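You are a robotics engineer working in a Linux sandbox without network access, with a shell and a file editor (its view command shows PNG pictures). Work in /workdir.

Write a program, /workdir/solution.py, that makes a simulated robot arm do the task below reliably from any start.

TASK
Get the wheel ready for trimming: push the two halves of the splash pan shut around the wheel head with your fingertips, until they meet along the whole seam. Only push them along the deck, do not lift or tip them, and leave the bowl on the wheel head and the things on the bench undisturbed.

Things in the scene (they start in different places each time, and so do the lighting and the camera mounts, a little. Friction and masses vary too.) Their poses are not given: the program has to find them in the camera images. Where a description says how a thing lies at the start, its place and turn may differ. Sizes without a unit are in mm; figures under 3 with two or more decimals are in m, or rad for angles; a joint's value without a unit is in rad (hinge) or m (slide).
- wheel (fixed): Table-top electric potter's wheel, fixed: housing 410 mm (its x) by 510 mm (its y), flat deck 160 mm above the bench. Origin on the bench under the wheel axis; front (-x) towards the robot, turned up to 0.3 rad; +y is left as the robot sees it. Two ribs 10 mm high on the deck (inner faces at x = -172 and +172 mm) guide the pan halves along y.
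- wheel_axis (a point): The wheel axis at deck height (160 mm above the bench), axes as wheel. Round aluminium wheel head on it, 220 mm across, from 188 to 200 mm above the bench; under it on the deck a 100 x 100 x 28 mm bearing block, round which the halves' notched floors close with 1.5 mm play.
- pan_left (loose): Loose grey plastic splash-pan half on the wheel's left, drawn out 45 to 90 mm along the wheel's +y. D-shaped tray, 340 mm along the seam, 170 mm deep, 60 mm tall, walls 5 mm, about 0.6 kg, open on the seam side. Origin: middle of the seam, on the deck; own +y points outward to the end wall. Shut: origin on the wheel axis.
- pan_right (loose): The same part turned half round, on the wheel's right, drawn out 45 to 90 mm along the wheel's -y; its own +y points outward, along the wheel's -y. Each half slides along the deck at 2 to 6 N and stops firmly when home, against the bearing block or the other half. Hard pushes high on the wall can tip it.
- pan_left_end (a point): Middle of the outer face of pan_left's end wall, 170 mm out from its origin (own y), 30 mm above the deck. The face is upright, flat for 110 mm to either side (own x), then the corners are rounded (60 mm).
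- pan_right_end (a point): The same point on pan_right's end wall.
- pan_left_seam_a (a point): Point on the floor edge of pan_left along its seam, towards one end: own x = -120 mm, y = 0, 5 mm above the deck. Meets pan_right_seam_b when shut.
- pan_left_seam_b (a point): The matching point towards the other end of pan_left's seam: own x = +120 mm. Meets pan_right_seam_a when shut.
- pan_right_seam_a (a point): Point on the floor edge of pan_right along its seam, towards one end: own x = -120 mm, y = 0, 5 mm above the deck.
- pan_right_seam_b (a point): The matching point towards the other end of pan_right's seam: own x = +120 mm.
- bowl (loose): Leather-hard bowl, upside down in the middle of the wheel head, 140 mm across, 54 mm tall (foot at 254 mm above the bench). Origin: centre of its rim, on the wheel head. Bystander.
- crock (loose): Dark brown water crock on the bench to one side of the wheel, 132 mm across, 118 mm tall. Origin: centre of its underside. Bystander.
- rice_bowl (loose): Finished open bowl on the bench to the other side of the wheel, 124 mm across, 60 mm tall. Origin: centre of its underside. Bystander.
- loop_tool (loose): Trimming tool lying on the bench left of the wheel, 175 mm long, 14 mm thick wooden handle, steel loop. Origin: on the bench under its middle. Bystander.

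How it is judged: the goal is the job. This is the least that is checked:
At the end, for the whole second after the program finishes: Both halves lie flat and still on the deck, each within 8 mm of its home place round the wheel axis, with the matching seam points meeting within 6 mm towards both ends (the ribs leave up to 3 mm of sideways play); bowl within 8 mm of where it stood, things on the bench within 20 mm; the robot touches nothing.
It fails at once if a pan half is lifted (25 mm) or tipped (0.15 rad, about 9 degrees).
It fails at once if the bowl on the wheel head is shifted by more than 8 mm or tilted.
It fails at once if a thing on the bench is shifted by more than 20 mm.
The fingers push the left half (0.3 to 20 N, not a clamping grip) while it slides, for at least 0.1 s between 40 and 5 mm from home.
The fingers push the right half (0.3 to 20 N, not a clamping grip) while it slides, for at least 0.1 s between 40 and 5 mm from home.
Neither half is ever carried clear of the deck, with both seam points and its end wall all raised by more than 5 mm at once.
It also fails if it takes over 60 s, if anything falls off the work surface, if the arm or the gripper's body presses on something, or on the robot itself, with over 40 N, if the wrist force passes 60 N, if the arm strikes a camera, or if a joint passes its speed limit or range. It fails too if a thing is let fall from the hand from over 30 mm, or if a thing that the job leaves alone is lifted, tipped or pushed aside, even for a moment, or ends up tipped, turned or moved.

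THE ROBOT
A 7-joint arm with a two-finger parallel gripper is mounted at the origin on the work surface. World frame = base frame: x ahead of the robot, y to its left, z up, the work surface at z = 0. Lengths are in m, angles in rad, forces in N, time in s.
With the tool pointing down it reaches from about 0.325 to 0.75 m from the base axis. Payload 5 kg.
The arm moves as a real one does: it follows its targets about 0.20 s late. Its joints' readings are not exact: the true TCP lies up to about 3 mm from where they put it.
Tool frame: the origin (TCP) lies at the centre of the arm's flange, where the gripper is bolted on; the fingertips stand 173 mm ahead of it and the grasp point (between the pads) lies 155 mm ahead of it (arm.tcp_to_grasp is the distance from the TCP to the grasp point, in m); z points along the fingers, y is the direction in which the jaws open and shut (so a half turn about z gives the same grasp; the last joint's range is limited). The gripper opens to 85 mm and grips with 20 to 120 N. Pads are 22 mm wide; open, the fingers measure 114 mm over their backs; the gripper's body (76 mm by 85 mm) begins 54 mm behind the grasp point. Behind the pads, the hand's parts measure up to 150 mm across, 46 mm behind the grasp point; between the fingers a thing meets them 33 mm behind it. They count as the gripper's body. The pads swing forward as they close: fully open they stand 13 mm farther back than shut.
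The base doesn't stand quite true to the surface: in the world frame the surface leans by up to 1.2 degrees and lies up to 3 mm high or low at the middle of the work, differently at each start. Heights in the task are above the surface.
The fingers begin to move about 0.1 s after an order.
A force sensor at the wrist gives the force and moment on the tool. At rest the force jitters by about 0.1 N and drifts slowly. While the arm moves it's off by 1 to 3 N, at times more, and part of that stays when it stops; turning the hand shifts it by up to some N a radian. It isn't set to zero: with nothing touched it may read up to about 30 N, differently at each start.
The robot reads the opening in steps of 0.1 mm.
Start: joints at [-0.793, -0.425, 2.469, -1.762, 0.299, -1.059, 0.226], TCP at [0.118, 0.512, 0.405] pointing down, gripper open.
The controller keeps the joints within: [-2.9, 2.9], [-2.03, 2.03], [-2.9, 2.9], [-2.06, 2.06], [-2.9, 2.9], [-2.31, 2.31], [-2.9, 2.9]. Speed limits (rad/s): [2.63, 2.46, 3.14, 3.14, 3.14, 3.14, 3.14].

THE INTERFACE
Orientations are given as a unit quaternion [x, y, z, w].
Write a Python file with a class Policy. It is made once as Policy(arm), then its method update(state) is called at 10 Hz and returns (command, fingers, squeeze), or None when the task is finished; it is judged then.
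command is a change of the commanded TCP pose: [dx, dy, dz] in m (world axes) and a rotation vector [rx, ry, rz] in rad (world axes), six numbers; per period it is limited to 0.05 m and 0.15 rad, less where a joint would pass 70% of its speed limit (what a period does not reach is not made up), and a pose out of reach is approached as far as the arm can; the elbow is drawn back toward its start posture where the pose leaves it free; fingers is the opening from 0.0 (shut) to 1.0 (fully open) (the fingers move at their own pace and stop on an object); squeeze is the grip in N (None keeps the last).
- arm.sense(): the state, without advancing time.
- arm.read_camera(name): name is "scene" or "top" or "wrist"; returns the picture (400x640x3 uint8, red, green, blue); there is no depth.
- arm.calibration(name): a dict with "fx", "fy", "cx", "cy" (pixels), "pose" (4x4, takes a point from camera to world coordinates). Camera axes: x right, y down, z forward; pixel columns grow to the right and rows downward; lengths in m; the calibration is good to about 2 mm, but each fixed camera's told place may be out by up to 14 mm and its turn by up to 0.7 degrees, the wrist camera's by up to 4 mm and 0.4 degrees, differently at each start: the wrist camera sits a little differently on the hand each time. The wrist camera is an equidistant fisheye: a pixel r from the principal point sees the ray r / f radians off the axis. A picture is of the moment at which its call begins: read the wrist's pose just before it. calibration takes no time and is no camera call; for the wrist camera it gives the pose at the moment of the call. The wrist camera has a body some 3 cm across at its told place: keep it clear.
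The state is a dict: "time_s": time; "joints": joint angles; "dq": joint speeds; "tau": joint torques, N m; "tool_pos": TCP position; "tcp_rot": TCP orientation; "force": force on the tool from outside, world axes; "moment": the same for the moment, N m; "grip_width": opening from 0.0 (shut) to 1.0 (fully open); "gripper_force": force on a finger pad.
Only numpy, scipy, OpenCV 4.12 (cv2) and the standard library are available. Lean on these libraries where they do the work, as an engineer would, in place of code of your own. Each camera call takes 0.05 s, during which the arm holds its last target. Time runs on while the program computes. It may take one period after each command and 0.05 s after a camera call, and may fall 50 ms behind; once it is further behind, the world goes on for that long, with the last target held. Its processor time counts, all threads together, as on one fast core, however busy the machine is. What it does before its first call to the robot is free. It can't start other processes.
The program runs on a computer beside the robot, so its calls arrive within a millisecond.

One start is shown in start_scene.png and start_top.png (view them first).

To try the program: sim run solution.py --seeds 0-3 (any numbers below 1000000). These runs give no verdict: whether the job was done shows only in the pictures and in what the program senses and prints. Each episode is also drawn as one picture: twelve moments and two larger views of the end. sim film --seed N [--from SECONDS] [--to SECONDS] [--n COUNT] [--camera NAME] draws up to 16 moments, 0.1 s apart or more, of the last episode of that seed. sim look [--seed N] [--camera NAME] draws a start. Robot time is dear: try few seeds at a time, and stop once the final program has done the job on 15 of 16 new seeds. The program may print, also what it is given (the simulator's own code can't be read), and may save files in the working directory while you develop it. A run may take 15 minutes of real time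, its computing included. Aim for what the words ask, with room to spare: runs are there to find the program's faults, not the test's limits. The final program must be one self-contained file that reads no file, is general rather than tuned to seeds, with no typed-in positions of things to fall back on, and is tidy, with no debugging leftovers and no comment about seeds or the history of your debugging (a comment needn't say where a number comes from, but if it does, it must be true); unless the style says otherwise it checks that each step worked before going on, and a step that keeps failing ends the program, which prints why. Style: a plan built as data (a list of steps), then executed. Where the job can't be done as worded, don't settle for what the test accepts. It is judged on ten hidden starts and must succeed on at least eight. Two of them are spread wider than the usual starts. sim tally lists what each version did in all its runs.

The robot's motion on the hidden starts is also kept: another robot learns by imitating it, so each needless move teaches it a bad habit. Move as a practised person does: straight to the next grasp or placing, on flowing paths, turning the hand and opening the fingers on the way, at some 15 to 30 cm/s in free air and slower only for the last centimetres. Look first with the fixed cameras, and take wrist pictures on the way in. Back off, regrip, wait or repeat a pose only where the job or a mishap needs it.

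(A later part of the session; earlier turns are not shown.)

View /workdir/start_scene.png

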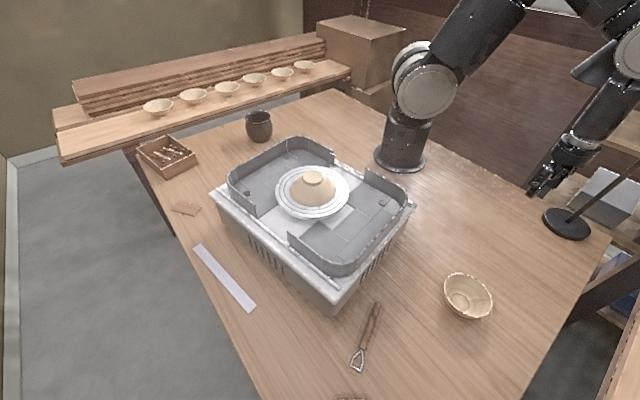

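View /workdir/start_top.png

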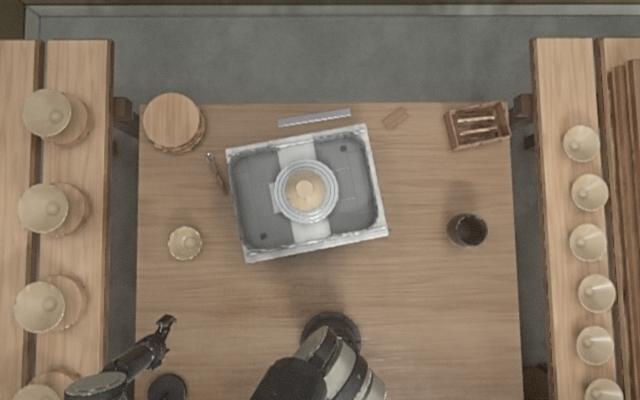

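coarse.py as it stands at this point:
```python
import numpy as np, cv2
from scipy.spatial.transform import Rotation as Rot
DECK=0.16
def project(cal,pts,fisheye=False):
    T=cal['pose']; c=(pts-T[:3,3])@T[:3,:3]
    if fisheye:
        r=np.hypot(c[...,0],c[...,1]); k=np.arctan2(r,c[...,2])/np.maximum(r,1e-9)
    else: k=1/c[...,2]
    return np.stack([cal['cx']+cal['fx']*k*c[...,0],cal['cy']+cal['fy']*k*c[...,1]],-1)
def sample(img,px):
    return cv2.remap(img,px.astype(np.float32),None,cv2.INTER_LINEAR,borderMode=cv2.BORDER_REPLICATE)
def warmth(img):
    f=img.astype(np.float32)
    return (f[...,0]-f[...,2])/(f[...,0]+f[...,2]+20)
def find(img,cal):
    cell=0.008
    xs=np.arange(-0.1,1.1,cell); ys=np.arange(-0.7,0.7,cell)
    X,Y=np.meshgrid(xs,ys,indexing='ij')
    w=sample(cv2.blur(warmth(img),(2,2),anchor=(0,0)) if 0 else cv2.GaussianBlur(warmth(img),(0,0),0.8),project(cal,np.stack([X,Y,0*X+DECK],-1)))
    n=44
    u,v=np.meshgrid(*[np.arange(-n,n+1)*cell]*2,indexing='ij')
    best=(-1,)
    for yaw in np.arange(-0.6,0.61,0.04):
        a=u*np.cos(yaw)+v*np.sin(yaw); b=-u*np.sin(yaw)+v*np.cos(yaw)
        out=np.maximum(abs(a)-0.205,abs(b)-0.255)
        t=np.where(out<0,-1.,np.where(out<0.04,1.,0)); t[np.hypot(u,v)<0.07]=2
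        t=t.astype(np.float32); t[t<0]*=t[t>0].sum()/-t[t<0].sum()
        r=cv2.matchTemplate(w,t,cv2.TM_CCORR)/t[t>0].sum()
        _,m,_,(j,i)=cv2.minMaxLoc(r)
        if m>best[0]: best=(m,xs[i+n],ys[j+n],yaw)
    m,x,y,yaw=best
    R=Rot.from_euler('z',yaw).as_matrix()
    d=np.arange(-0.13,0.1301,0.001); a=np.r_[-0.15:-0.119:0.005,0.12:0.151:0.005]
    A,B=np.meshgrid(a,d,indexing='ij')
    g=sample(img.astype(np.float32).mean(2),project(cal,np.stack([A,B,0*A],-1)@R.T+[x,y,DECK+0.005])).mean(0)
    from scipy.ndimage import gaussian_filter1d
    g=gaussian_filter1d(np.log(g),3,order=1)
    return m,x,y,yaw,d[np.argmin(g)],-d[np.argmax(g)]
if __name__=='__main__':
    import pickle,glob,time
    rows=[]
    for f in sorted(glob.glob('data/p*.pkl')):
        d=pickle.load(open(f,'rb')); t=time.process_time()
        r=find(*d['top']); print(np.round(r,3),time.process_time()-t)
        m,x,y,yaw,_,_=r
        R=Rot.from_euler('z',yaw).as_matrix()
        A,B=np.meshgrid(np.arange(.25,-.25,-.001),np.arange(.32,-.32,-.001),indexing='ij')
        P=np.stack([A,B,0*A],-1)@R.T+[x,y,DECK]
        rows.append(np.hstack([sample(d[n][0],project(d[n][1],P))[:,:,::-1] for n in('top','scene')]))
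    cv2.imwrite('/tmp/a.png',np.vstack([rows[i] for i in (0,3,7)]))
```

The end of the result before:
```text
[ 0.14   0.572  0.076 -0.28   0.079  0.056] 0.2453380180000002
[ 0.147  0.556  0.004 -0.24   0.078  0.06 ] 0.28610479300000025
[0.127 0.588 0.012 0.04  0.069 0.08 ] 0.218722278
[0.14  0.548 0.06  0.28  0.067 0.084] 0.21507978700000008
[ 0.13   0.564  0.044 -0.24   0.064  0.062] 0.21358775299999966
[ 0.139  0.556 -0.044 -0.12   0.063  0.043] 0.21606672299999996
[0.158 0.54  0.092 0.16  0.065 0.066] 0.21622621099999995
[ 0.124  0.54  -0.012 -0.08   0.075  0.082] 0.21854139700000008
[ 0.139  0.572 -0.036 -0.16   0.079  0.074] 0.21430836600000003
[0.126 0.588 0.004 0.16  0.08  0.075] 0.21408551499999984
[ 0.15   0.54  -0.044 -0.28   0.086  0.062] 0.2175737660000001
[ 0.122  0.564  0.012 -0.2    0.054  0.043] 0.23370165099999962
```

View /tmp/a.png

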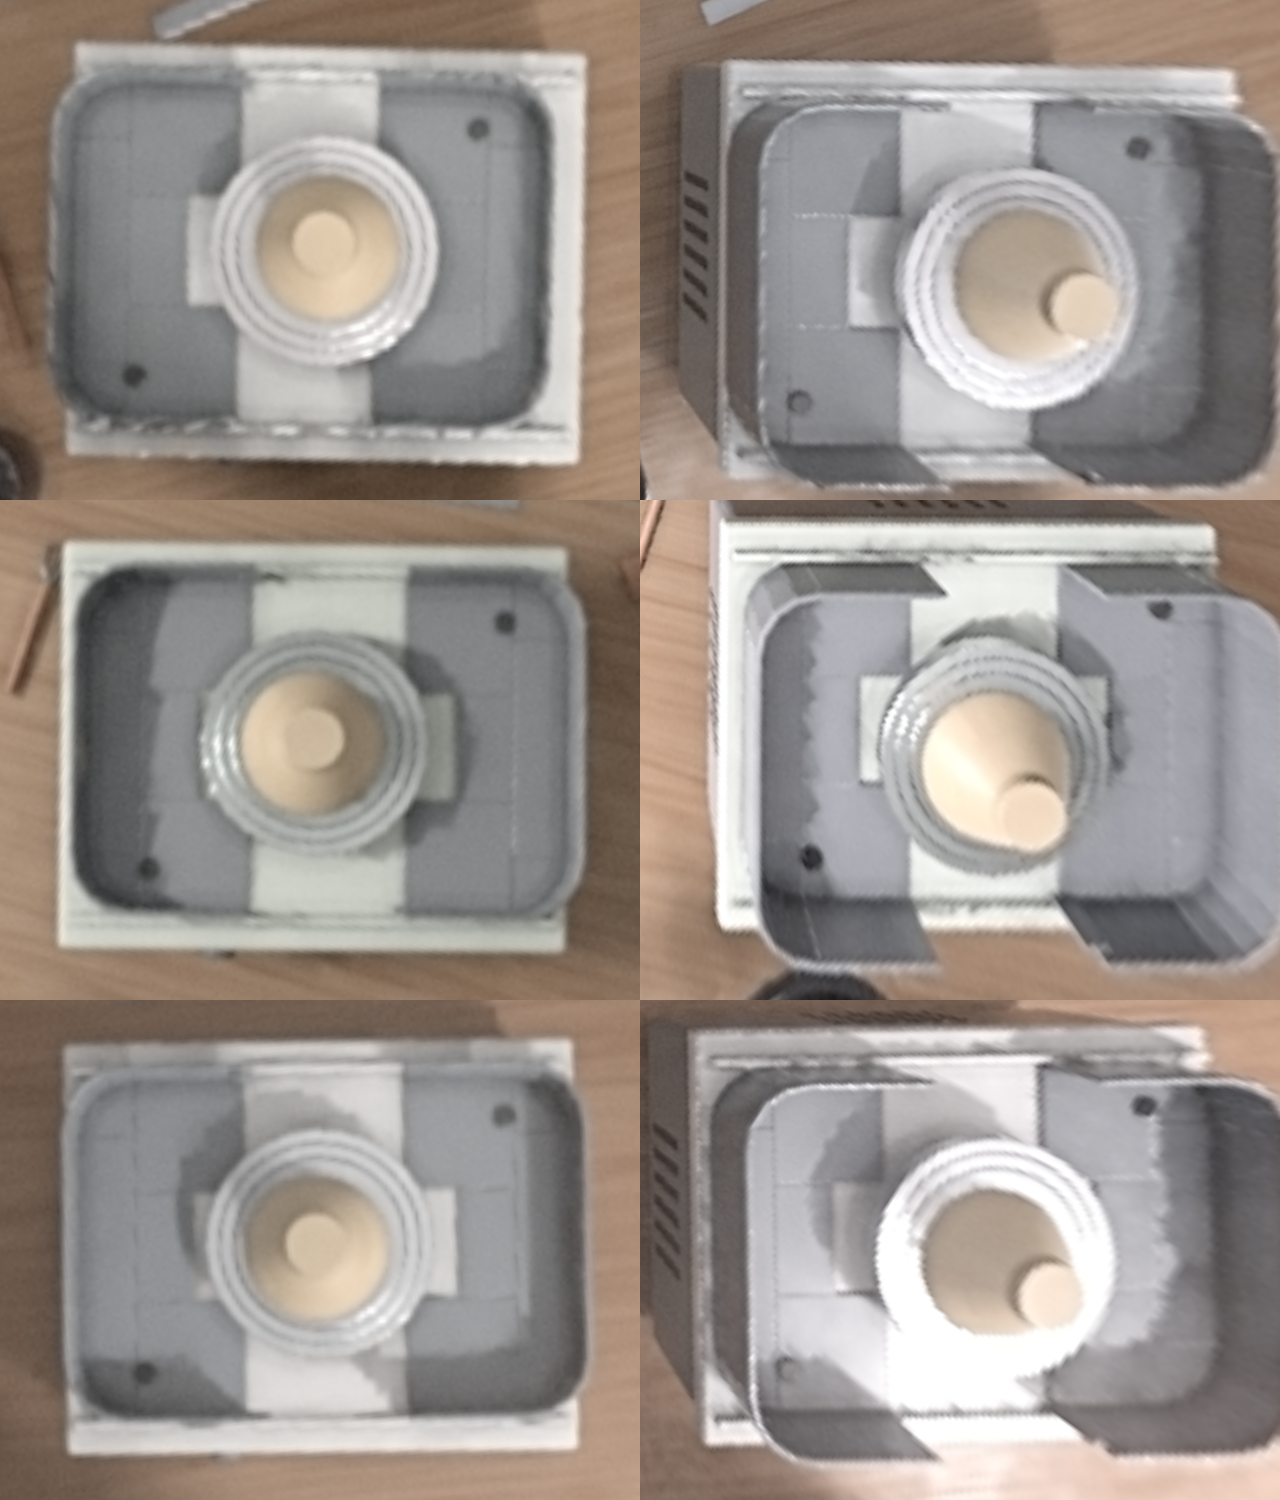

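```bash
cd /workdir; mkdir -p logs; (sed '/^if __name__/,$d' coarse.py; cat <<'E'
import pickle,os
from scipy.spatial.transform import Slerp
from scipy.interpolate import BPoly
class Policy:
    def __init__(s,arm):
        s.arm=arm; s.g=s.run(); s.log=[]; s.pics=[]; s.tag=''
    def update(s,st):
        s.st=st
        r=next(s.g,None)
        s.log.append(dict(st,cmd=s.p.copy(),tag=s.tag))
        if r is None: pickle.dump((s.log,s.pics,s.est),open(f'/workdir/logs/l{len(os.listdir("/workdir/logs")):03d}.pkl','wb'))
        return r
    def pic(s,n):
        c=s.arm.calibration(n); t=s.arm.sense()['time_s']; s.pics.append((n,s.arm.read_camera(n),c,t,s.tag)); return s.pics[-1][1:3]
    def go(s,tip,R):
        p=tip-R.apply([0,0,.173]); c=np.r_[p-s.p,(R*s.R.inv()).as_rotvec()]; s.p=p;s.R=R;s.tip=tip
        return c,0.0,20
    def fly(s,pts,R,T,pics=0):
        B=BPoly(np.array([s.tip]+pts)[:,None,:],[0,1]); S=Slerp([0,1],Rot.concatenate([s.R,R])); n=int(T*10)
        for i in range(1,n+1):
            u=i/n; u=u*u*(3-2*u)
            if pics and i%pics==0: s.pic('wrist')
            yield s.go(B(u),S(u))
    def run(s):
        s.p=s.st['tool_pos'].copy(); s.R=Rot.from_quat(s.st['tcp_rot']); s.tip=s.p+s.R.apply([0,0,.173])
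        s.est=m,x,y,yaw,dl,dr=find(*s.pic('top')); s.pic('scene')
        W=Rot.from_euler('z',yaw); w=lambda *p: W.apply(p)+[x,y,DECK]
        R0=Rot.from_matrix([[0,1,0],[1,0,0],[0,0,-1]])
        for side,d in ((1,dl),(-1,dr)):
            R=W*Rot.from_euler('y',-0.26)*Rot.from_euler('x',-side*0.31)*R0
            y0=0.17+d+0.045; s.tag=f'fly{side}'
            if side==1: yield from s.fly([w(-0.1,y0+.04,0.14),w(0,y0+.03,0.08),w(0,y0,.025)],R,3,3)
            else: yield from s.fly([w(0,0.23,0.03),w(0,0.25,0.22),w(0,0,0.2),w(0,-y0-.05,0.22),w(0,-y0-.03,0.05),w(0,-y0,.025)],R,4,3)
            s.tag=f'wait{side}'
            for i in range(6): yield s.go(s.tip,R)
            s.pic('wrist')
            f0=s.st['force']; yy=y0; s.tag=f'push{side}'
            while yy>0.14:
                f=side*W.inv().apply(s.st['force']-f0)[1]
                if f>11: break
                yy-=0.004 if yy>0.205 else 0.0006
                yield s.go(w(0,side*yy,.025),R)
            s.tag=f'hold{side}'
            for i in range(6): yield s.go(s.tip,R)
            s.pic('wrist')
        s.tag='out'
        yield from s.fly([w(0,-0.22,0.03),w(0,-0.22,0.12)],R,1.2,3)
        for i in range(4): yield s.go(s.tip,R)
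        for n in('top','scene','wrist'): s.pic(n)
E
) > proto.py; sim run proto.py --seeds 0; ls pics
```

```text
seed 0: ran (24.97 s, 0.17 s of it while the program computed)
  peaks (forces smoothed over 0.04 s; joint_speed as a share of its limit): {'wrist_N': 29.88, 'joint_speed': 0.58}
seed 0 drawn, picture: /workdir/pics/film_13_0.png
1 run
film_13_0.png
```

View /workdir/pics/film_13_0.png

```bash
cd /workdir; cat > an.py <<'E'
import pickle,sys,numpy as np,cv2
from scipy.spatial.transform import Rotation as Rot
np.set_printoptions(precision=1,suppress=True,linewidth=200)
log,pics,est=pickle.load(open(sys.argv[1],'rb'))
m,x,y,yaw,dl,dr=est; W=Rot.from_euler('z',yaw).inv()
for l in log:
    tip=l['tool_pos']+Rot.from_quat(l['tcp_rot']).apply([0,0,.173])
    print(f"{l['time_s']:.2f} {l['tag']:7s}",W.apply(tip-[x,y,.16])*1e3,W.apply(l['cmd']-l['tool_pos'])*1e3,W.apply(l['force']-log[0]['force']),round(l['grip_width'],2))
J=np.array([l['joints'] for l in log]); np.set_printoptions(precision=2); print(J.min(0),J.max(0))
im=[cv2.putText(p[1][:,:,::-1].copy(),f'{p[3]:.1f} {p[4]}',(5,20),0,.6,(0,255,0),2) for p in pics if p[0]=='wrist']
while len(im)%4: im.append(im[0]*0)
cv2.imwrite('/tmp/a.png',cv2.resize(np.vstack([np.hstack(im[i:i+4]) for i in range(0,len(im),4)]),None,fx=.75,fy=.75,interpolation=cv2.INTER_AREA))
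E
python3 an.py logs/l000.pkl; python3 -c "import matplotlib"
```

View /tmp/a.png

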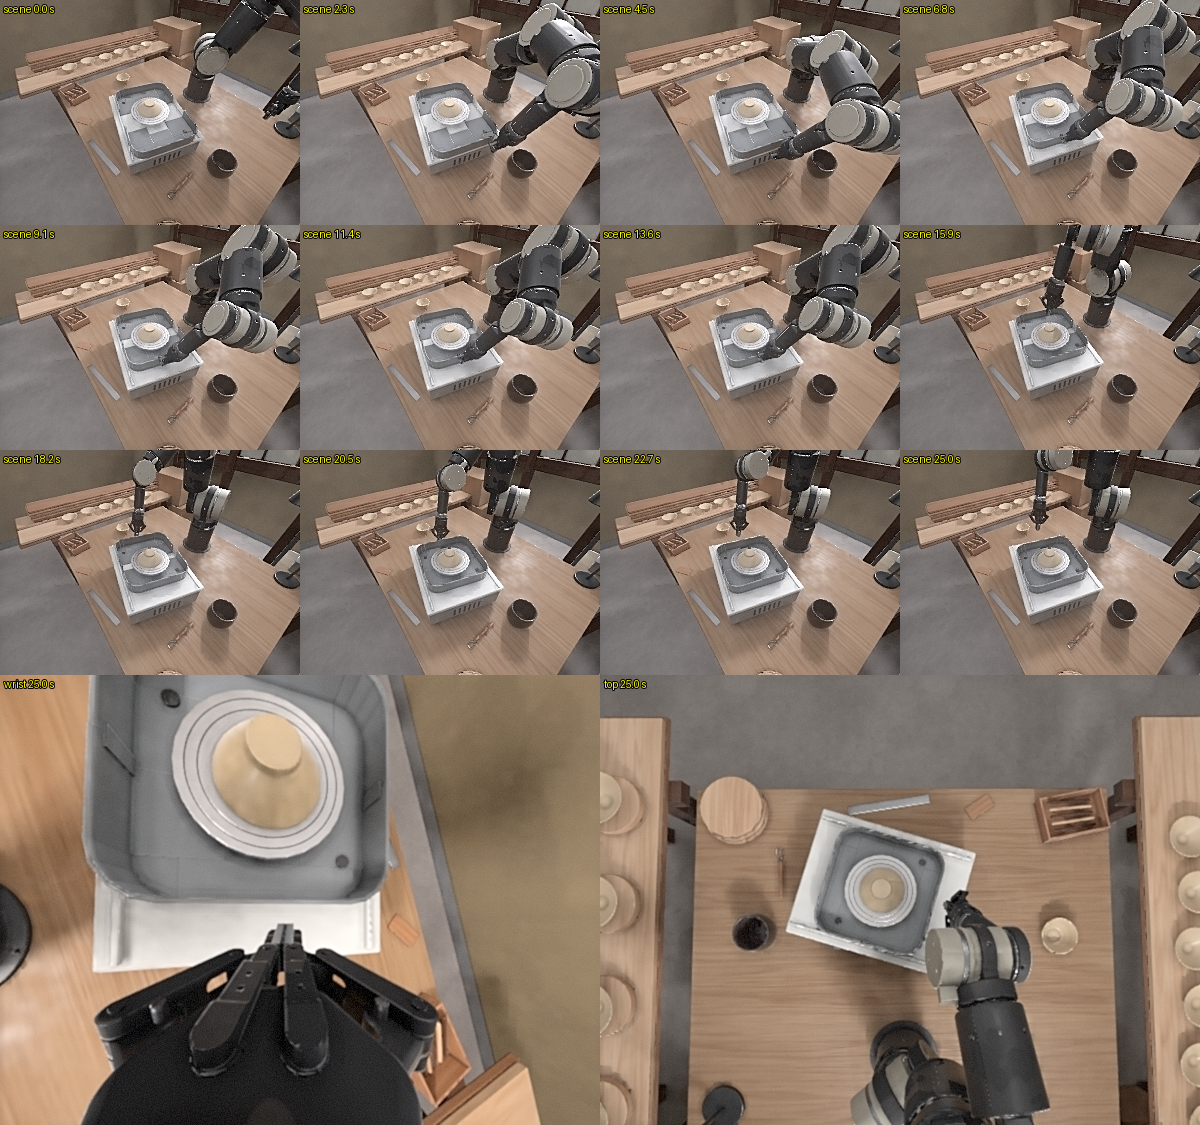

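```text
0.00 fly1    [-557.2  293.    71.7] [4.3 0.6 0.7] [0. 0. 0.] 1.0
0.29 fly1    [-557.2  293.1   71.7] [16.7  2.2  2.5] [ 0.1 -0.2 -0.1] 1.0
0.39 fly1    [-556.1  293.5   72.1] [35.1  4.4  5. ] [-1.1 -0.3  0.3] 0.86
0.54 fly1    [-545.7  294.5   74. ] [50.6  6.4  6.7] [-0.9 -0.1 -1.2] 0.6
0.64 fly1    [-533.7  295.6   75.8] [69.5  8.8  8.9] [-1.4  0.9  0.1] 0.42
0.74 fly1    [-515.   297.7   78.7] [85.6 10.4 10.1] [-2.5 -1.2 -0.4] 0.24
0.89 fly1    [-477.   301.1   83.4] [85.6 10.5  9.4] [-0.2 -0.9 -1.7] 0.0
0.99 fly1    [-452.1  303.2   86.8] [99.4 12.1  9.4] [-0.9  0.3 -1. ] 0.0
1.09 fly1    [-422.   307.    91.3] [108.5  12.2   7.5] [-1.1 -0.  -0.1] 0.0
1.24 fly1    [-368.7  310.    95.4] [94.9 11.2  5.2] [-0.6  0.6 -0.6] 0.0
1.34 fly1    [-337.9  311.7   97.9] [101.3  12.1   3.4] [-1.3  0.2 -2.2] 0.0
1.44 fly1    [-304.8  315.7  101.7] [103.1  10.8  -0.8] [ 0.1 -1.2 -0.4] 0.0
1.59 fly1    [-250.9  316.8  102.1] [82.6  9.7 -2.7] [ 0.   0.9 -0. ] 0.0
1.69 fly1    [-222.1  317.3  102. ] [82.9  9.9 -5.3] [ 0.  -0.8 -1.3] 0.0
1.79 fly1    [-192.7  320.5  103.6] [ 79.6   7.8 -10.7] [-1.5  0.4 -0.9] 0.0
1.94 fly1    [-148.4  319.4   99.2] [ 58.9   6.8 -10.8] [ 2.4  0.2 -1.3] 0.0
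2.04 fly1    [-126.1  318.7   96.3] [ 55.6   6.6 -13.3] [ 1.1  0.4 -1.3] 0.0
2.14 fly1    [-104.4  320.3   95.1] [ 50.2   4.4 -18.2] [-1.1  0.9 -0.3] 0.0
2.29 fly1    [-73.9 317.5  86.8] [ 33.6   3.7 -16.1] [ 1.3  0.7 -0.7] 0.0
2.39 fly1    [-59.4 315.7  81.7] [ 29.2   3.3 -17.6] [ 0.  -0.8 -1.6] 0.0
2.49 fly1    [-46.  315.4  78.2] [ 24.1   1.7 -20.8] [-0.5 -0.2 -1.4] 0.0
2.64 fly1    [-28.8 311.6  68.3] [ 13.6   1.4 -16.9] [ 0.8 -0.2 -1.5] 0.0
2.74 fly1    [-21.1 309.2  62.5] [  9.9   1.1 -17.1] [ 0.5  0.7 -2.3] 0.0
2.84 fly1    [-14.7 307.9  57.9] [  6.8  -0.  -18.2] [ 0.5 -0.4 -0.9] 0.0
2.99 fly1    [ -9.4 305.7  50.2] [  3.9  -1.2 -15. ] [ 0.5 -0.7 -1.4] 0.0
3.09 fly1    [ -6.2 304.4  46.6] [  2.1  -1.9 -15.7] [ 0.5  1.  -1. ] 0.0
3.19 fly1    [ -3.3 302.2  42.7] [  0.2  -1.7 -15. ] [ 0.7 -0.8 -0.9] 0.0
3.34 fly1    [ -1.8 299.7  36.6] [ -0.3  -1.7 -10.9] [ 0.6 -0.6 -1.6] 0.0
3.44 fly1    [ -1.2 298.6  33.3] [-0.3 -1.9 -8.9] [ 0.3 -0.3 -1.1] 0.0
3.54 fly1    [ -0.7 296.9  30.2] [-0.4 -1.3 -6. ] [ 0.7 -0.1 -2.2] 0.0
3.69 wait1   [ -0.4 295.3  27. ] [ 0.  -0.7 -2.3] [ 0.5 -0.5 -1.6] 0.0
3.79 wait1   [ -0.3 294.8  25.9] [ 0.1 -0.5 -1.1] [ 0.6 -0.4 -1.5] 0.0
3.89 wait1   [  0.1 294.2  25.4] [-0.1 -0.1 -0.4] [ 0.6 -0.3 -1.7] 0.0
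3.99 wait1   [  0.5 293.8  25.3] [-0.4  0.1 -0.2] [ 0.4 -0.  -1.3] 0.0
4.09 wait1   [  0.5 293.7  25.1] [-0.4  0.2 -0. ] [ 0.4 -0.1 -1.4] 0.0
4.19 wait1   [  0.3 293.8  25. ] [-0.3  0.1  0.1] [ 0.5 -0.2 -1.4] 0.0
4.29 push1   [  0.2 293.9  25. ] [-0.2 -3.9 -0. ] [ 0.4 -0.1 -1.5] 0.0
4.44 push1   [  0.3 293.8  24.9] [-0.2 -7.8  0.1] [ 0.5  0.1 -1.3] 0.0
4.54 push1   [  0.3 291.5  23. ] [-0.5 -9.9  2. ] [ 0.8  0.4 -1.8] 0.0
4.64 push1   [ -0.1 288.3  22.7] [ -0.3 -10.7   2.3] [ 0.8 -0.2 -1.9] 0.0
4.74 push1   [ -0.3 285.6  24.6] [  0.2 -11.6   0.4] [ 0.7 -0.5 -1.2] 0.0
4.84 push1   [ -0.5 282.4  25.9] [  0.4 -12.1  -1. ] [ 0.6 -0.3 -1.4] 0.0
4.94 push1   [ -0.5 278.6  26.2] [  0.5 -12.2  -1.3] [ 0.9  0.2 -1.1] 0.0
5.04 push1   [ -0.5 274.5  25.9] [  0.5 -12.1  -1.1] [ 0.7 -0.5 -1.7] 0.0
5.14 push1   [ -0.5 270.4  25.7] [  0.5 -12.1  -0.8] [-0.2 -0.9 -2.6] 0.0
5.24 push1   [ -0.3 266.3  25.6] [  0.3 -12.1  -0.7] [ 1.  -0.7 -1.2] 0.0
5.34 push1   [ -0.1 262.1  25.4] [  0.1 -11.9  -0.4] [ 0.5 -0.1 -1.5] 0.0
5.44 push1   [  0.  257.9  25.1] [ -0.  -11.8  -0.1] [ 0.5 -0.4 -1.2] 0.0
5.54 push1   [  0.1 254.   25. ] [ -0.1 -11.9  -0. ] [ 0.8  2.7 -0.7] 0.0
5.64 push1   [  0. 250.  25.] [  0. -12.  -0.] [ 0.1  1.2 -2.4] 0.0
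5.74 push1   [ -0.  245.9  25. ] [  0.  -11.9  -0. ] [ 1.1  1.  -2.2] 0.0
5.84 push1   [  0.  241.9  25. ] [ -0.  -11.8  -0. ] [ 1.   1.1 -3.1] 0.0
5.94 push1   [  0.1 237.8  25. ] [ -0.1 -11.8  -0. ] [ 1.2  1.3 -2.7] 0.0
6.04 push1   [  0.1 233.8  25. ] [ -0.1 -11.8  -0. ] [ 0.9  1.4 -2.7] 0.0
6.14 push1   [  0.1 229.8  25. ] [ -0.1 -11.8  -0. ] [ 0.3  1.3 -2.8] 0.0
6.24 push1   [  0.1 225.8  25. ] [ -0.1 -11.8  -0. ] [ 0.3  0.9 -2.9] 0.0
6.34 push1   [  0.1 221.8  25.1] [ -0.1 -11.8  -0.1] [ 0.4  1.2 -2.7] 0.0
6.44 push1   [  0.1 217.8  25.1] [ -0.1 -11.8  -0.1] [ 0.3  1.3 -3.1] 0.0
6.54 push1   [  0.1 213.8  25.1] [ -0.1 -11.8  -0.1] [ 0.3  0.6 -2.9] 0.0
6.64 push1   [  0.1 209.8  25. ] [-0.1 -8.4 -0. ] [ 0.8  1.2 -2.8] 0.0
6.74 push1   [  0.1 205.9  25.1] [-0.1 -5.1 -0.1] [ 0.6  1.  -2.7] 0.0
6.84 push1   [  0.  203.5  25.6] [ 0.  -3.2 -0.7] [ 0.7  1.  -2.7] 0.0
6.94 push1   [  0.  202.4  25.7] [ 0.  -2.5 -0.7] [ 0.3  1.7 -1.6] 0.0
7.04 push1   [  0.2 201.2  25.2] [-0.1 -2.1 -0.2] [0.3 2.  1. ] -0.0
7.14 push1   [  0.2 200.2  24.7] [-0.2 -1.9  0.3] [0.4 2.5 1.5] -0.0
7.24 push1   [  0.2 199.5  24.6] [-0.2 -1.8  0.4] [0.9 2.6 0.6] -0.0
7.34 push1   [  0.1 198.9  24.8] [-0.1 -1.8  0.2] [ 1.3  1.6 -1.5] -0.0
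7.44 push1   [  0.  198.3  24.9] [-0.  -1.7  0.1] [ 0.7  1.5 -2.7] -0.0
7.54 push1   [ -0.  197.7  25. ] [-0.  -1.7  0. ] [ 0.9  1.6 -3. ] 0.0
7.64 push1   [  0.  197.2  24.9] [-0.  -1.8  0.1] [ 0.8  1.4 -3. ] 0.0
7.74 push1   [  0.  196.6  24.9] [-0.  -1.8  0.1] [ 0.7  1.7 -3. ] 0.0
7.84 push1   [  0. 196.  25.] [-0.  -1.8  0.1] [ 0.9  1.6 -2.9] 0.0
7.94 push1   [  0.1 195.4  25. ] [-0.1 -1.8  0. ] [ 0.8  1.6 -2.8] 0.0
8.04 push1   [  0.1 194.8  25. ] [-0.1 -1.8 -0. ] [ 0.7  1.5 -2.9] 0.0
8.14 push1   [  0.1 194.2  25. ] [-0.1 -1.8 -0. ] [ 0.7  1.4 -2.7] 0.0
8.24 push1   [  0.1 193.6  25. ] [-0.1 -1.8 -0. ] [ 0.7  1.4 -2.6] 0.0
8.34 push1   [  0.1 193.   25. ] [-0.1 -1.8 -0. ] [ 0.6  1.1 -2.3] 0.0
8.44 push1   [  0.1 192.4  25. ] [-0.1 -1.8 -0. ] [ 0.4  1.1 -2.6] 0.0
8.54 push1   [  0.1 191.8  25. ] [-0.1 -1.8 -0. ] [ 0.8  1.4 -2.7] 0.0
8.64 push1   [  0.1 191.2  25. ] [-0.1 -1.8 -0. ] [ 0.7  0.9 -2.9] 0.0
8.74 push1   [  0.1 190.6  25. ] [-0.1 -1.8 -0. ] [ 0.8  1.3 -2.7] 0.0
8.84 push1   [  0.1 190.   25. ] [-0.1 -1.8 -0. ] [ 0.6  1.3 -2.9] 0.0
8.94 push1   [  0.1 189.4  25. ] [-0.1 -1.8 -0. ] [ 0.5  1.1 -2.9] 0.0
9.04 push1   [  0.1 188.8  25. ] [-0.1 -1.8 -0. ] [ 0.5  1.  -2.7] 0.0
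9.14 push1   [  0.1 188.2  25. ] [-0.1 -1.8 -0. ] [ 0.6  1.2 -2.6] 0.0
9.24 push1   [  0.1 187.6  25. ] [-0.1 -1.8 -0. ] [ 0.5  1.2 -2.8] 0.0
9.34 push1   [  0.1 187.   25. ] [-0.1 -1.8 -0. ] [ 0.8  1.4 -2.6] 0.0
9.44 push1   [  0.1 186.4  25. ] [-0.1 -1.8 -0. ] [ 0.4  1.3 -2.5] 0.0
9.54 push1   [  0.1 185.8  25. ] [-0.1 -1.8 -0. ] [ 0.8  1.2 -3.2] 0.0
9.64 push1   [  0.1 185.2  25. ] [-0.1 -1.8 -0. ] [ 1.1  0.9 -2.7] 0.0
9.74 push1   [  0.1 184.6  25. ] [-0.1 -1.8 -0. ] [ 0.6  0.9 -2.9] 0.0
9.84 push1   [  0.1 184.   25. ] [-0.1 -1.8 -0. ] [ 0.8  1.1 -2.6] 0.0
9.94 push1   [  0.1 183.4  25. ] [-0.1 -1.8 -0. ] [ 0.6  1.1 -2.7] 0.0
10.04 push1   [  0.1 182.8  25. ] [-0.1 -1.8 -0. ] [ 0.5  1.1 -2.7] 0.0
10.14 push1   [  0.1 182.2  25. ] [-0.1 -1.8 -0. ] [ 0.7  1.4 -2.9] 0.0
10.24 push1   [  0.1 181.6  25. ] [-0.1 -1.8 -0. ] [ 0.5  1.3 -2.5] 0.0
10.34 push1   [  0.1 181.   25. ] [-0.1 -1.8 -0. ] [ 0.8  1.  -2.8] 0.0
10.44 push1   [  0.1 180.4  25. ] [-0.1 -1.8 -0. ] [ 0.5  1.5 -2.7] 0.0
10.54 push1   [  0.1 179.8  25. ] [-0.1 -1.8 -0. ] [ 0.9  1.3 -2.6] 0.0
10.64 push1   [  0.1 179.2  25. ] [-0.1 -1.8 -0. ] [ 0.9  0.9 -2.7] 0.0
10.74 push1   [  0.1 178.6  25. ] [-0.1 -1.8 -0. ] [ 0.9  1.1 -2.6] 0.0
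10.84 push1   [  0.1 178.   25. ] [-0.1 -1.8 -0. ] [ 0.6  1.1 -2.6] 0.0
10.94 push1   [  0.1 177.4  25. ] [-0.1 -1.8 -0. ] [ 0.7  1.2 -2.8] 0.0
11.04 push1   [  0.1 176.8  25. ] [-0.1 -1.8 -0. ] [ 0.8  1.2 -2.8] 0.0
11.14 push1   [  0.1 176.2  25. ] [-0.1 -1.8 -0. ] [ 0.3  1.1 -2.7] 0.0
11.24 push1   [  0.1 175.6  25. ] [-0.1 -1.8 -0. ] [ 0.5  1.3 -3.1] 0.0
11.34 push1   [  0.1 175.   25. ] [-0.1 -1.8 -0. ] [ 0.3  1.2 -3.2] 0.0
11.44 push1   [  0.1 174.4  25. ] [-0.1 -1.8 -0. ] [ 0.5  1.1 -3.3] 0.0
11.54 push1   [  0.1 173.8  25. ] [-0.1 -1.8 -0. ] [ 0.6  1.1 -3.2] 0.0
11.64 push1   [  0.1 173.2  25. ] [-0.1 -1.8 -0. ] [ 0.5  1.1 -2.6] 0.0
11.74 push1   [  0.1 172.6  25. ] [-0.1 -1.8 -0. ] [ 0.9  1.  -2.9] 0.0
11.84 push1   [  0.1 172.   25. ] [-0.1 -1.8 -0. ] [ 0.7  1.1 -2.9] 0.0
11.94 push1   [  0.1 171.4  25. ] [-0.1 -1.8 -0. ] [ 1.1  1.5 -3. ] 0.0
12.04 push1   [  0.1 170.8  25. ] [-0.1 -1.8 -0. ] [ 0.8  1.2 -3. ] 0.0
12.14 push1   [  0.1 170.2  25. ] [-0.1 -1.8 -0. ] [ 1.   1.3 -3.1] 0.0
12.24 push1   [  0.1 169.6  25. ] [-0.1 -1.8 -0. ] [ 0.7  1.5 -3.1] 0.0
12.34 push1   [  0.1 169.   25. ] [-0.1 -1.8 -0. ] [ 0.6  1.6 -2.8] 0.0
12.44 push1   [  0.1 168.7  25. ] [-0.  -1.9 -0. ] [-0.1  4.2 -2.8] 0.0
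12.54 push1   [ -0.  168.5  25. ] [ 0.1 -2.3 -0. ] [-0.4  7.1 -2.3] 0.0
12.64 push1   [ -0.1 168.4  25. ] [ 0.2 -2.6 -0.1] [-1.   9.4 -1.7] 0.0
12.74 hold1   [ -0.2 168.3  25. ] [ 0.3 -2.3 -0.1] [-1.6 11.8 -1.1] -0.0
12.84 hold1   [ -0.3 168.2  25. ] [ 0.5 -2.1 -0.1] [-2.1 14.1 -1. ] -0.0
12.94 hold1   [ -0.4 168.1  25. ] [ 0.6 -2.  -0.2] [-2.4 14.6 -1.8] -0.0
13.04 hold1   [ -0.5 168.1  25. ] [ 0.6 -1.9 -0.2] [-2.4 15.1 -1.2] -0.0
13.14 hold1   [ -0.5 168.1  25. ] [ 0.6 -1.9 -0.2] [-2.7 15.5 -0.6] -0.0
13.24 hold1   [ -0.5 168.1  25. ] [ 0.6 -1.9 -0.2] [-2.9 15.6 -0.6] -0.0
13.34 fly-1   [ -0.5 168.1  25. ] [ 0.6 -1.4 -0.1] [-3.  15.7 -0.6] -0.0
13.49 fly-1   [ -0.5 168.1  25. ] [0.6 0.2 0.4] [-3.1 15.6 -0.6] -0.0
13.59 fly-1   [ -0.5 168.1  25. ] [0.5 2.5 1.5] [-3.  15.6 -0.6] -0.0
13.74 fly-1   [ -0.4 168.5  25.2] [0.4 5.2 3.3] [-0.3  3.1 -4.6] 0.0
13.84 fly-1   [ -0.2 169.5  26. ] [0.2 7.6 5.8] [ 0.3 -0.7 -1.3] 0.0
13.94 fly-1   [  0.5 172.5  27.5] [-0.4  8.7  9.3] [-0.1 -0.6 -1.4] 0.0
14.09 fly-1   [  0.5 177.8  29.5] [-0.6  7.7 13.7] [-0.1 -0.2 -0.9] 0.0
14.19 fly-1   [  0.3 181.4  32. ] [-0.6  6.7 19.9] [ 0.4 -0.4 -1.6] 0.0
14.29 fly-1   [  0.1 185.9  36.6] [-0.5  3.5 25.8] [ 0.6  0.2 -1.1] 0.0
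14.44 fly-1   [ -0.2 192.2  46.1] [-0.2 -2.6 27.9] [ 0.5  0.3 -2.4] 0.0
14.54 fly-1   [  0.2 193.9  53.3] [-0.7 -8.9 34. ] [ 0.5 -0.2 -1.5] 0.0
14.64 fly-1   [  0.8 194.6  62.4] [ -1.3 -17.8  38.8] [ 0.7 -0.2 -1.7] 0.0
14.79 fly-1   [  0.3 193.9  79.3] [ -0.8 -27.6  35.5] [ 0.6  0.1 -0.3] 0.0
14.89 fly-1   [ -0.2 189.7  89.9] [ -0.4 -40.8  38.7] [ 0.3 -0.6 -1.7] 0.0
14.99 fly-1   [ -0.2 181.9 101. ] [ -0.3 -55.1  40.3] [-0.3  0.1 -1.2] 0.0
15.14 fly-1   [ -0.1 165.6 120.7] [ -0.3 -63.2  31.3] [-1.   0.3 -0.4] 0.0
15.24 fly-1   [  0.2 152.1 131.5] [ -0.4 -80.3  29.9] [ 0.8  1.8 -1.3] 0.0
15.34 fly-1   [  0.5 131.5 141.2] [ -0.6 -94.6  27.1] [-0.3  0.  -2. ] 0.0
15.49 fly-1   [  0.5  97.1 157.6] [ -0.4 -94.3  15. ] [-0.3 -0.2  1. ] 0.0
15.59 fly-1   [  1.1  73.  165. ] [  -0.7 -108.8    9.3] [ 1.3  0.1 -0.1] 0.0
15.69 fly-1   [  2.   40.4 170.8] [  -0.9 -116.5    2.8] [ 1.5  0.2 -1.6] 0.0
15.84 fly-1   [  1.3  -7.7 178.6] [  -0.2 -104.3   -8.8] [0.8 0.4 0.2] 0.0
15.94 fly-1   [ -1.4 -29.9 177.6] [   1.1 -118.   -14.5] [0.6 0.4 0.1] 0.0
16.04 fly-1   [ -5.  -52.4 172.4] [   2.6 -127.4  -18.3] [1.  0.6 0.4] 0.0
16.19 fly-1   [ -3.5 -98.9 166.9] [   0.7 -105.4  -23.1] [ 1.1 -0.6 -0.2] 0.0
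16.29 fly-1   [  -2.  -127.5  162.3] [  -0.1 -101.7  -30.3] [ 1.8 -1.9  0.4] 0.0
16.39 fly-1   [  -2.7 -149.2  157.2] [  1.1 -98.8 -37.9] [-0.9 -1.3  1. ] 0.0
16.54 fly-1   [  -2.1 -191.3  144.8] [  1.5 -75.2 -39.2] [-0.7 -0.6  0.5] 0.0
16.64 fly-1   [  -2.7 -212.3  132.9] [  1.5 -68.1 -41.5] [0.3 0.4 1. ] 0.0
16.74 fly-1   [  -3.7 -228.1  120.5] [  2.1 -59.4 -42.5] [-0.1  0.8  0.7] 0.0
16.89 fly-1   [  -4.5 -249.5  102.4] [  2.7 -40.8 -36.6] [ 1.4 -0.9  0.9] 0.0
16.99 fly-1   [  -4.3 -255.2   92.5] [  2.9 -36.  -37.5] [ 0.3 -0.3  0.9] 0.0
17.09 fly-1   [  -3.6 -258.7   82.4] [  2.6 -31.3 -36.5] [ 0.4 -0.   1.8] 0.0
17.24 fly-1   [  -3.6 -266.1   65.6] [  2.3 -22.1 -27.3] [ 0.1 -1.   0.9] 0.0
17.34 fly-1   [  -3.5 -267.5   57. ] [  2.3 -18.6 -24.6] [ 0.  -0.5  0.3] 0.0
17.44 fly-1   [  -2.9 -266.4   50.1] [  2.1 -16.7 -21.7] [-0.1 -0.5  0. ] 0.0
17.59 fly-1   [  -3.  -265.5   40.7] [  2.1 -14.2 -14.8] [-0.5  0.2  0.2] 0.0
17.69 fly-1   [  -2.4 -263.8   36.7] [  1.8 -13.9 -12.3] [-0.9 -0.   1. ] 0.0
17.79 fly-1   [  -1.8 -260.7   33.5] [  1.3 -15.   -9.8] [-0.1 -0.1  1.5] 0.0
17.94 fly-1   [  -1.8 -258.6   29.4] [  1.1 -15.6  -5.7] [-0.1  0.4  1.5] 0.0
18.04 wait-1  [  -1.7 -257.9   27.9] [  1.  -15.8  -4. ] [0.1 0.  1.5] 0.0
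18.14 wait-1  [  -1.6 -257.    27.2] [  0.8 -16.3  -3.2] [-0.3 -0.   1.4] 0.0
18.24 wait-1  [  -1.5 -256.4   27. ] [  0.8 -16.5  -2.8] [-0.2 -0.3  1. ] 0.0
18.34 wait-1  [  -1.5 -256.3   26.9] [  0.7 -16.6  -2.7] [ 0.  -0.2  1.3] 0.0
18.44 wait-1  [  -1.5 -256.2   26.8] [  0.7 -16.6  -2.6] [-0.1 -0.1  1.2] 0.0
18.54 wait-1  [  -1.5 -256.3   26.6] [  0.7 -16.6  -2.4] [-0.  -0.1  1.5] 0.0
18.64 push-1  [  -1.6 -256.4   26.5] [  0.8 -12.5  -2.3] [-0.2 -0.1  1.3] 0.0
18.79 push-1  [  -1.5 -256.5   26.4] [ 0.7 -8.4 -2.2] [-0.1 -0.1  1.4] 0.0
18.89 push-1  [  -1.  -255.3   26.4] [ 0.4 -5.5 -2.2] [ 0.5 -0.3  1.4] 0.0
18.99 push-1  [  -1.5 -252.2   26. ] [ 0.6 -4.7 -1.8] [ 0.  -0.7  0.9] 0.0
19.09 push-1  [  -1.5 -247.9   26.2] [ 0.7 -5.  -2. ] [-0.2 -0.5  0.8] 0.0
19.19 push-1  [  -1.4 -243.4   26.6] [ 0.6 -5.4 -2.4] [-0.9  0.1  1.5] 0.0
19.29 push-1  [  -1.4 -239.4   26.7] [ 0.6 -5.3 -2.5] [-0.5 -0.2  1. ] 0.0
19.39 push-1  [  -1.4 -235.9   26.6] [ 0.7 -4.9 -2.4] [-0.3 -3.5  2.5] 0.0
19.49 push-1  [  -1.4 -232.3   26.5] [ 0.7 -4.6 -2.3] [ 0.3 -2.7  3.9] 0.0
19.59 push-1  [  -1.5 -228.3   26.4] [ 0.7 -4.6 -2.2] [ 0.1 -2.   3.5] 0.0
19.69 push-1  [  -1.5 -224.2   26.4] [ 0.7 -4.7 -2.2] [-0.1 -2.8  3.5] 0.0
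19.79 push-1  [  -1.5 -220.2   26.4] [ 0.7 -4.7 -2.2] [-0.3 -2.6  3.6] 0.0
19.89 push-1  [  -1.5 -216.2   26.4] [ 0.7 -4.7 -2.2] [-0.3 -3.1  3.7] 0.0
19.99 push-1  [  -1.6 -212.2   26.4] [ 0.7 -4.7 -2.2] [ 0.5 -2.6  4.2] 0.0
20.09 push-1  [  -1.6 -208.2   26.4] [ 0.7 -4.7 -2.2] [ 0.6 -2.7  3.7] 0.0
20.19 push-1  [  -1.6 -204.2   26.4] [ 0.8 -4.7 -2.2] [ 0.1 -2.8  4.6] 0.0
20.29 push-1  [  -1.6 -200.2   26.4] [ 0.8 -4.7 -2.2] [ 0.1 -2.8  4.2] 0.0
20.39 push-1  [  -1.6 -196.2   26.4] [ 0.7 -8.1 -2.2] [ 0.2 -2.6  4.3] 0.0
20.49 push-1  [  -1.5 -192.1   26.5] [  0.6 -11.5  -2.3] [-0.4 -2.8  2.9] 0.0
20.59 push-1  [  -1.4 -189.3   26.4] [  0.4 -13.7  -2.3] [ 0.3 -3.5  4.3] 0.0
20.69 push-1  [  -1.2 -188.5   26.4] [  0.3 -14.   -2.2] [-0.7 -4.2  5.3] 0.0
20.79 push-1  [  -1.1 -188.5   26.3] [  0.3 -13.5  -2.2] [-1.2 -4.7  5.8] -0.0
20.89 push-1  [  -1.  -187.8   26.4] [  0.2 -13.5  -2.2] [-0.4 -6.1  4.8] 0.0
20.99 hold-1  [  -1.  -187.6   26.3] [  0.1 -13.9  -2.2] [ -1.9 -16.7  10.4] -0.0
21.09 hold-1  [  -0.9 -187.4   26.3] [  0.1 -14.1  -2.2] [ -3.7 -23.7  14.6] -0.0
21.19 hold-1  [  -0.9 -187.4   26.3] [  0.  -14.2  -2.2] [ -5.5 -25.1  14.4] -0.0
21.29 hold-1  [  -0.9 -187.3   26.3] [  0.  -14.2  -2.2] [ -6.2 -25.8  14.3] -0.0
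21.39 hold-1  [  -0.9 -187.3   26.3] [  0.  -14.2  -2.2] [ -6.5 -26.   14.5] -0.0
21.49 hold-1  [  -0.9 -187.3   26.3] [  0.  -14.2  -2.2] [ -6.5 -25.9  14.4] -0.0
21.59 out     [  -0.8 -187.3   26.3] [  0. -15.  -2.] [ -6.5 -26.   14.3] -0.0
21.74 out     [  -0.9 -187.3   26.3] [  0.  -17.2  -1. ] [ -6.5 -26.   14.4] -0.0
21.84 out     [  -0.8 -187.4   26.3] [  0.  -20.2   1.4] [ -6.5 -25.1  14. ] -0.0
21.99 out     [  -1.1 -187.8   26.6] [  0.2 -23.    5.8] [ 2.  -7.2 -0.2] 0.0
22.09 out     [  -1.8 -188.4   27.5] [  0.5 -25.6  12.3] [-0.2  0.2  1.3] 0.0
22.19 out     [  -1.7 -191.    30.4] [  0.3 -25.9  19.8] [-0.1  0.9  0.5] 0.0
22.34 out     [  -0.8 -197.    38.7] [ -0.  -22.1  24.7] [-0.1  0.4  0.9] 0.0
22.44 out     [  -1.  -199.4   45.6] [  0.1 -21.2  32.5] [-0.6  0.4  0.7] 0.0
22.54 out     [  -1.1 -201.6   55.2] [ -0.  -20.   37.8] [-0.5  0.4  0.5] 0.0
22.69 out     [  -0.4 -202.5   73.7] [ -0.3 -18.9  32.7] [-0.2 -0.1  2.2] 0.0
22.79 out     [  -0.7 -203.2   85.2] [ -0.1 -18.1  30.7] [0.  0.1 0.7] 0.0
22.89 out     [  -0.8 -203.9   97.3] [ -0.1 -17.5  22. ] [0.1 1.3 1.2] 0.0
23.04 out     [  -0.4 -203.1  113.8] [ -0.  -17.5   5.9] [-0.6 -0.5  2. ] 0.0
23.14 out     [  -0.4 -204.   119.3] [  0.1 -16.6   0.5] [-0.4  0.3  1.8] 0.0
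23.24 out     [  -0.6 -205.7  120.5] [  0.  -15.7  -1.1] [-0.6  0.1  1.6] 0.0
23.34 out     [  -1.  -206.4  120. ] [ -0.1 -15.7  -0.9] [-0.1  0.4  1.2] 0.0
23.44 out     [  -1.1 -206.5  119.7] [ -0.1 -15.8  -0.8] [-0.3  0.4  1.1] 0.0
[-2.79 -1.24  2.25 -2.06 -0.37 -1.7  -1.83] [-0.79  0.3   2.73 -0.43  0.63 -0.54  0.23]
Traceback (most recent call last):
  File "<string>", line 1, in <module>
    import matplotlib
ModuleNotFoundError: No module named 'matplotlib'
```

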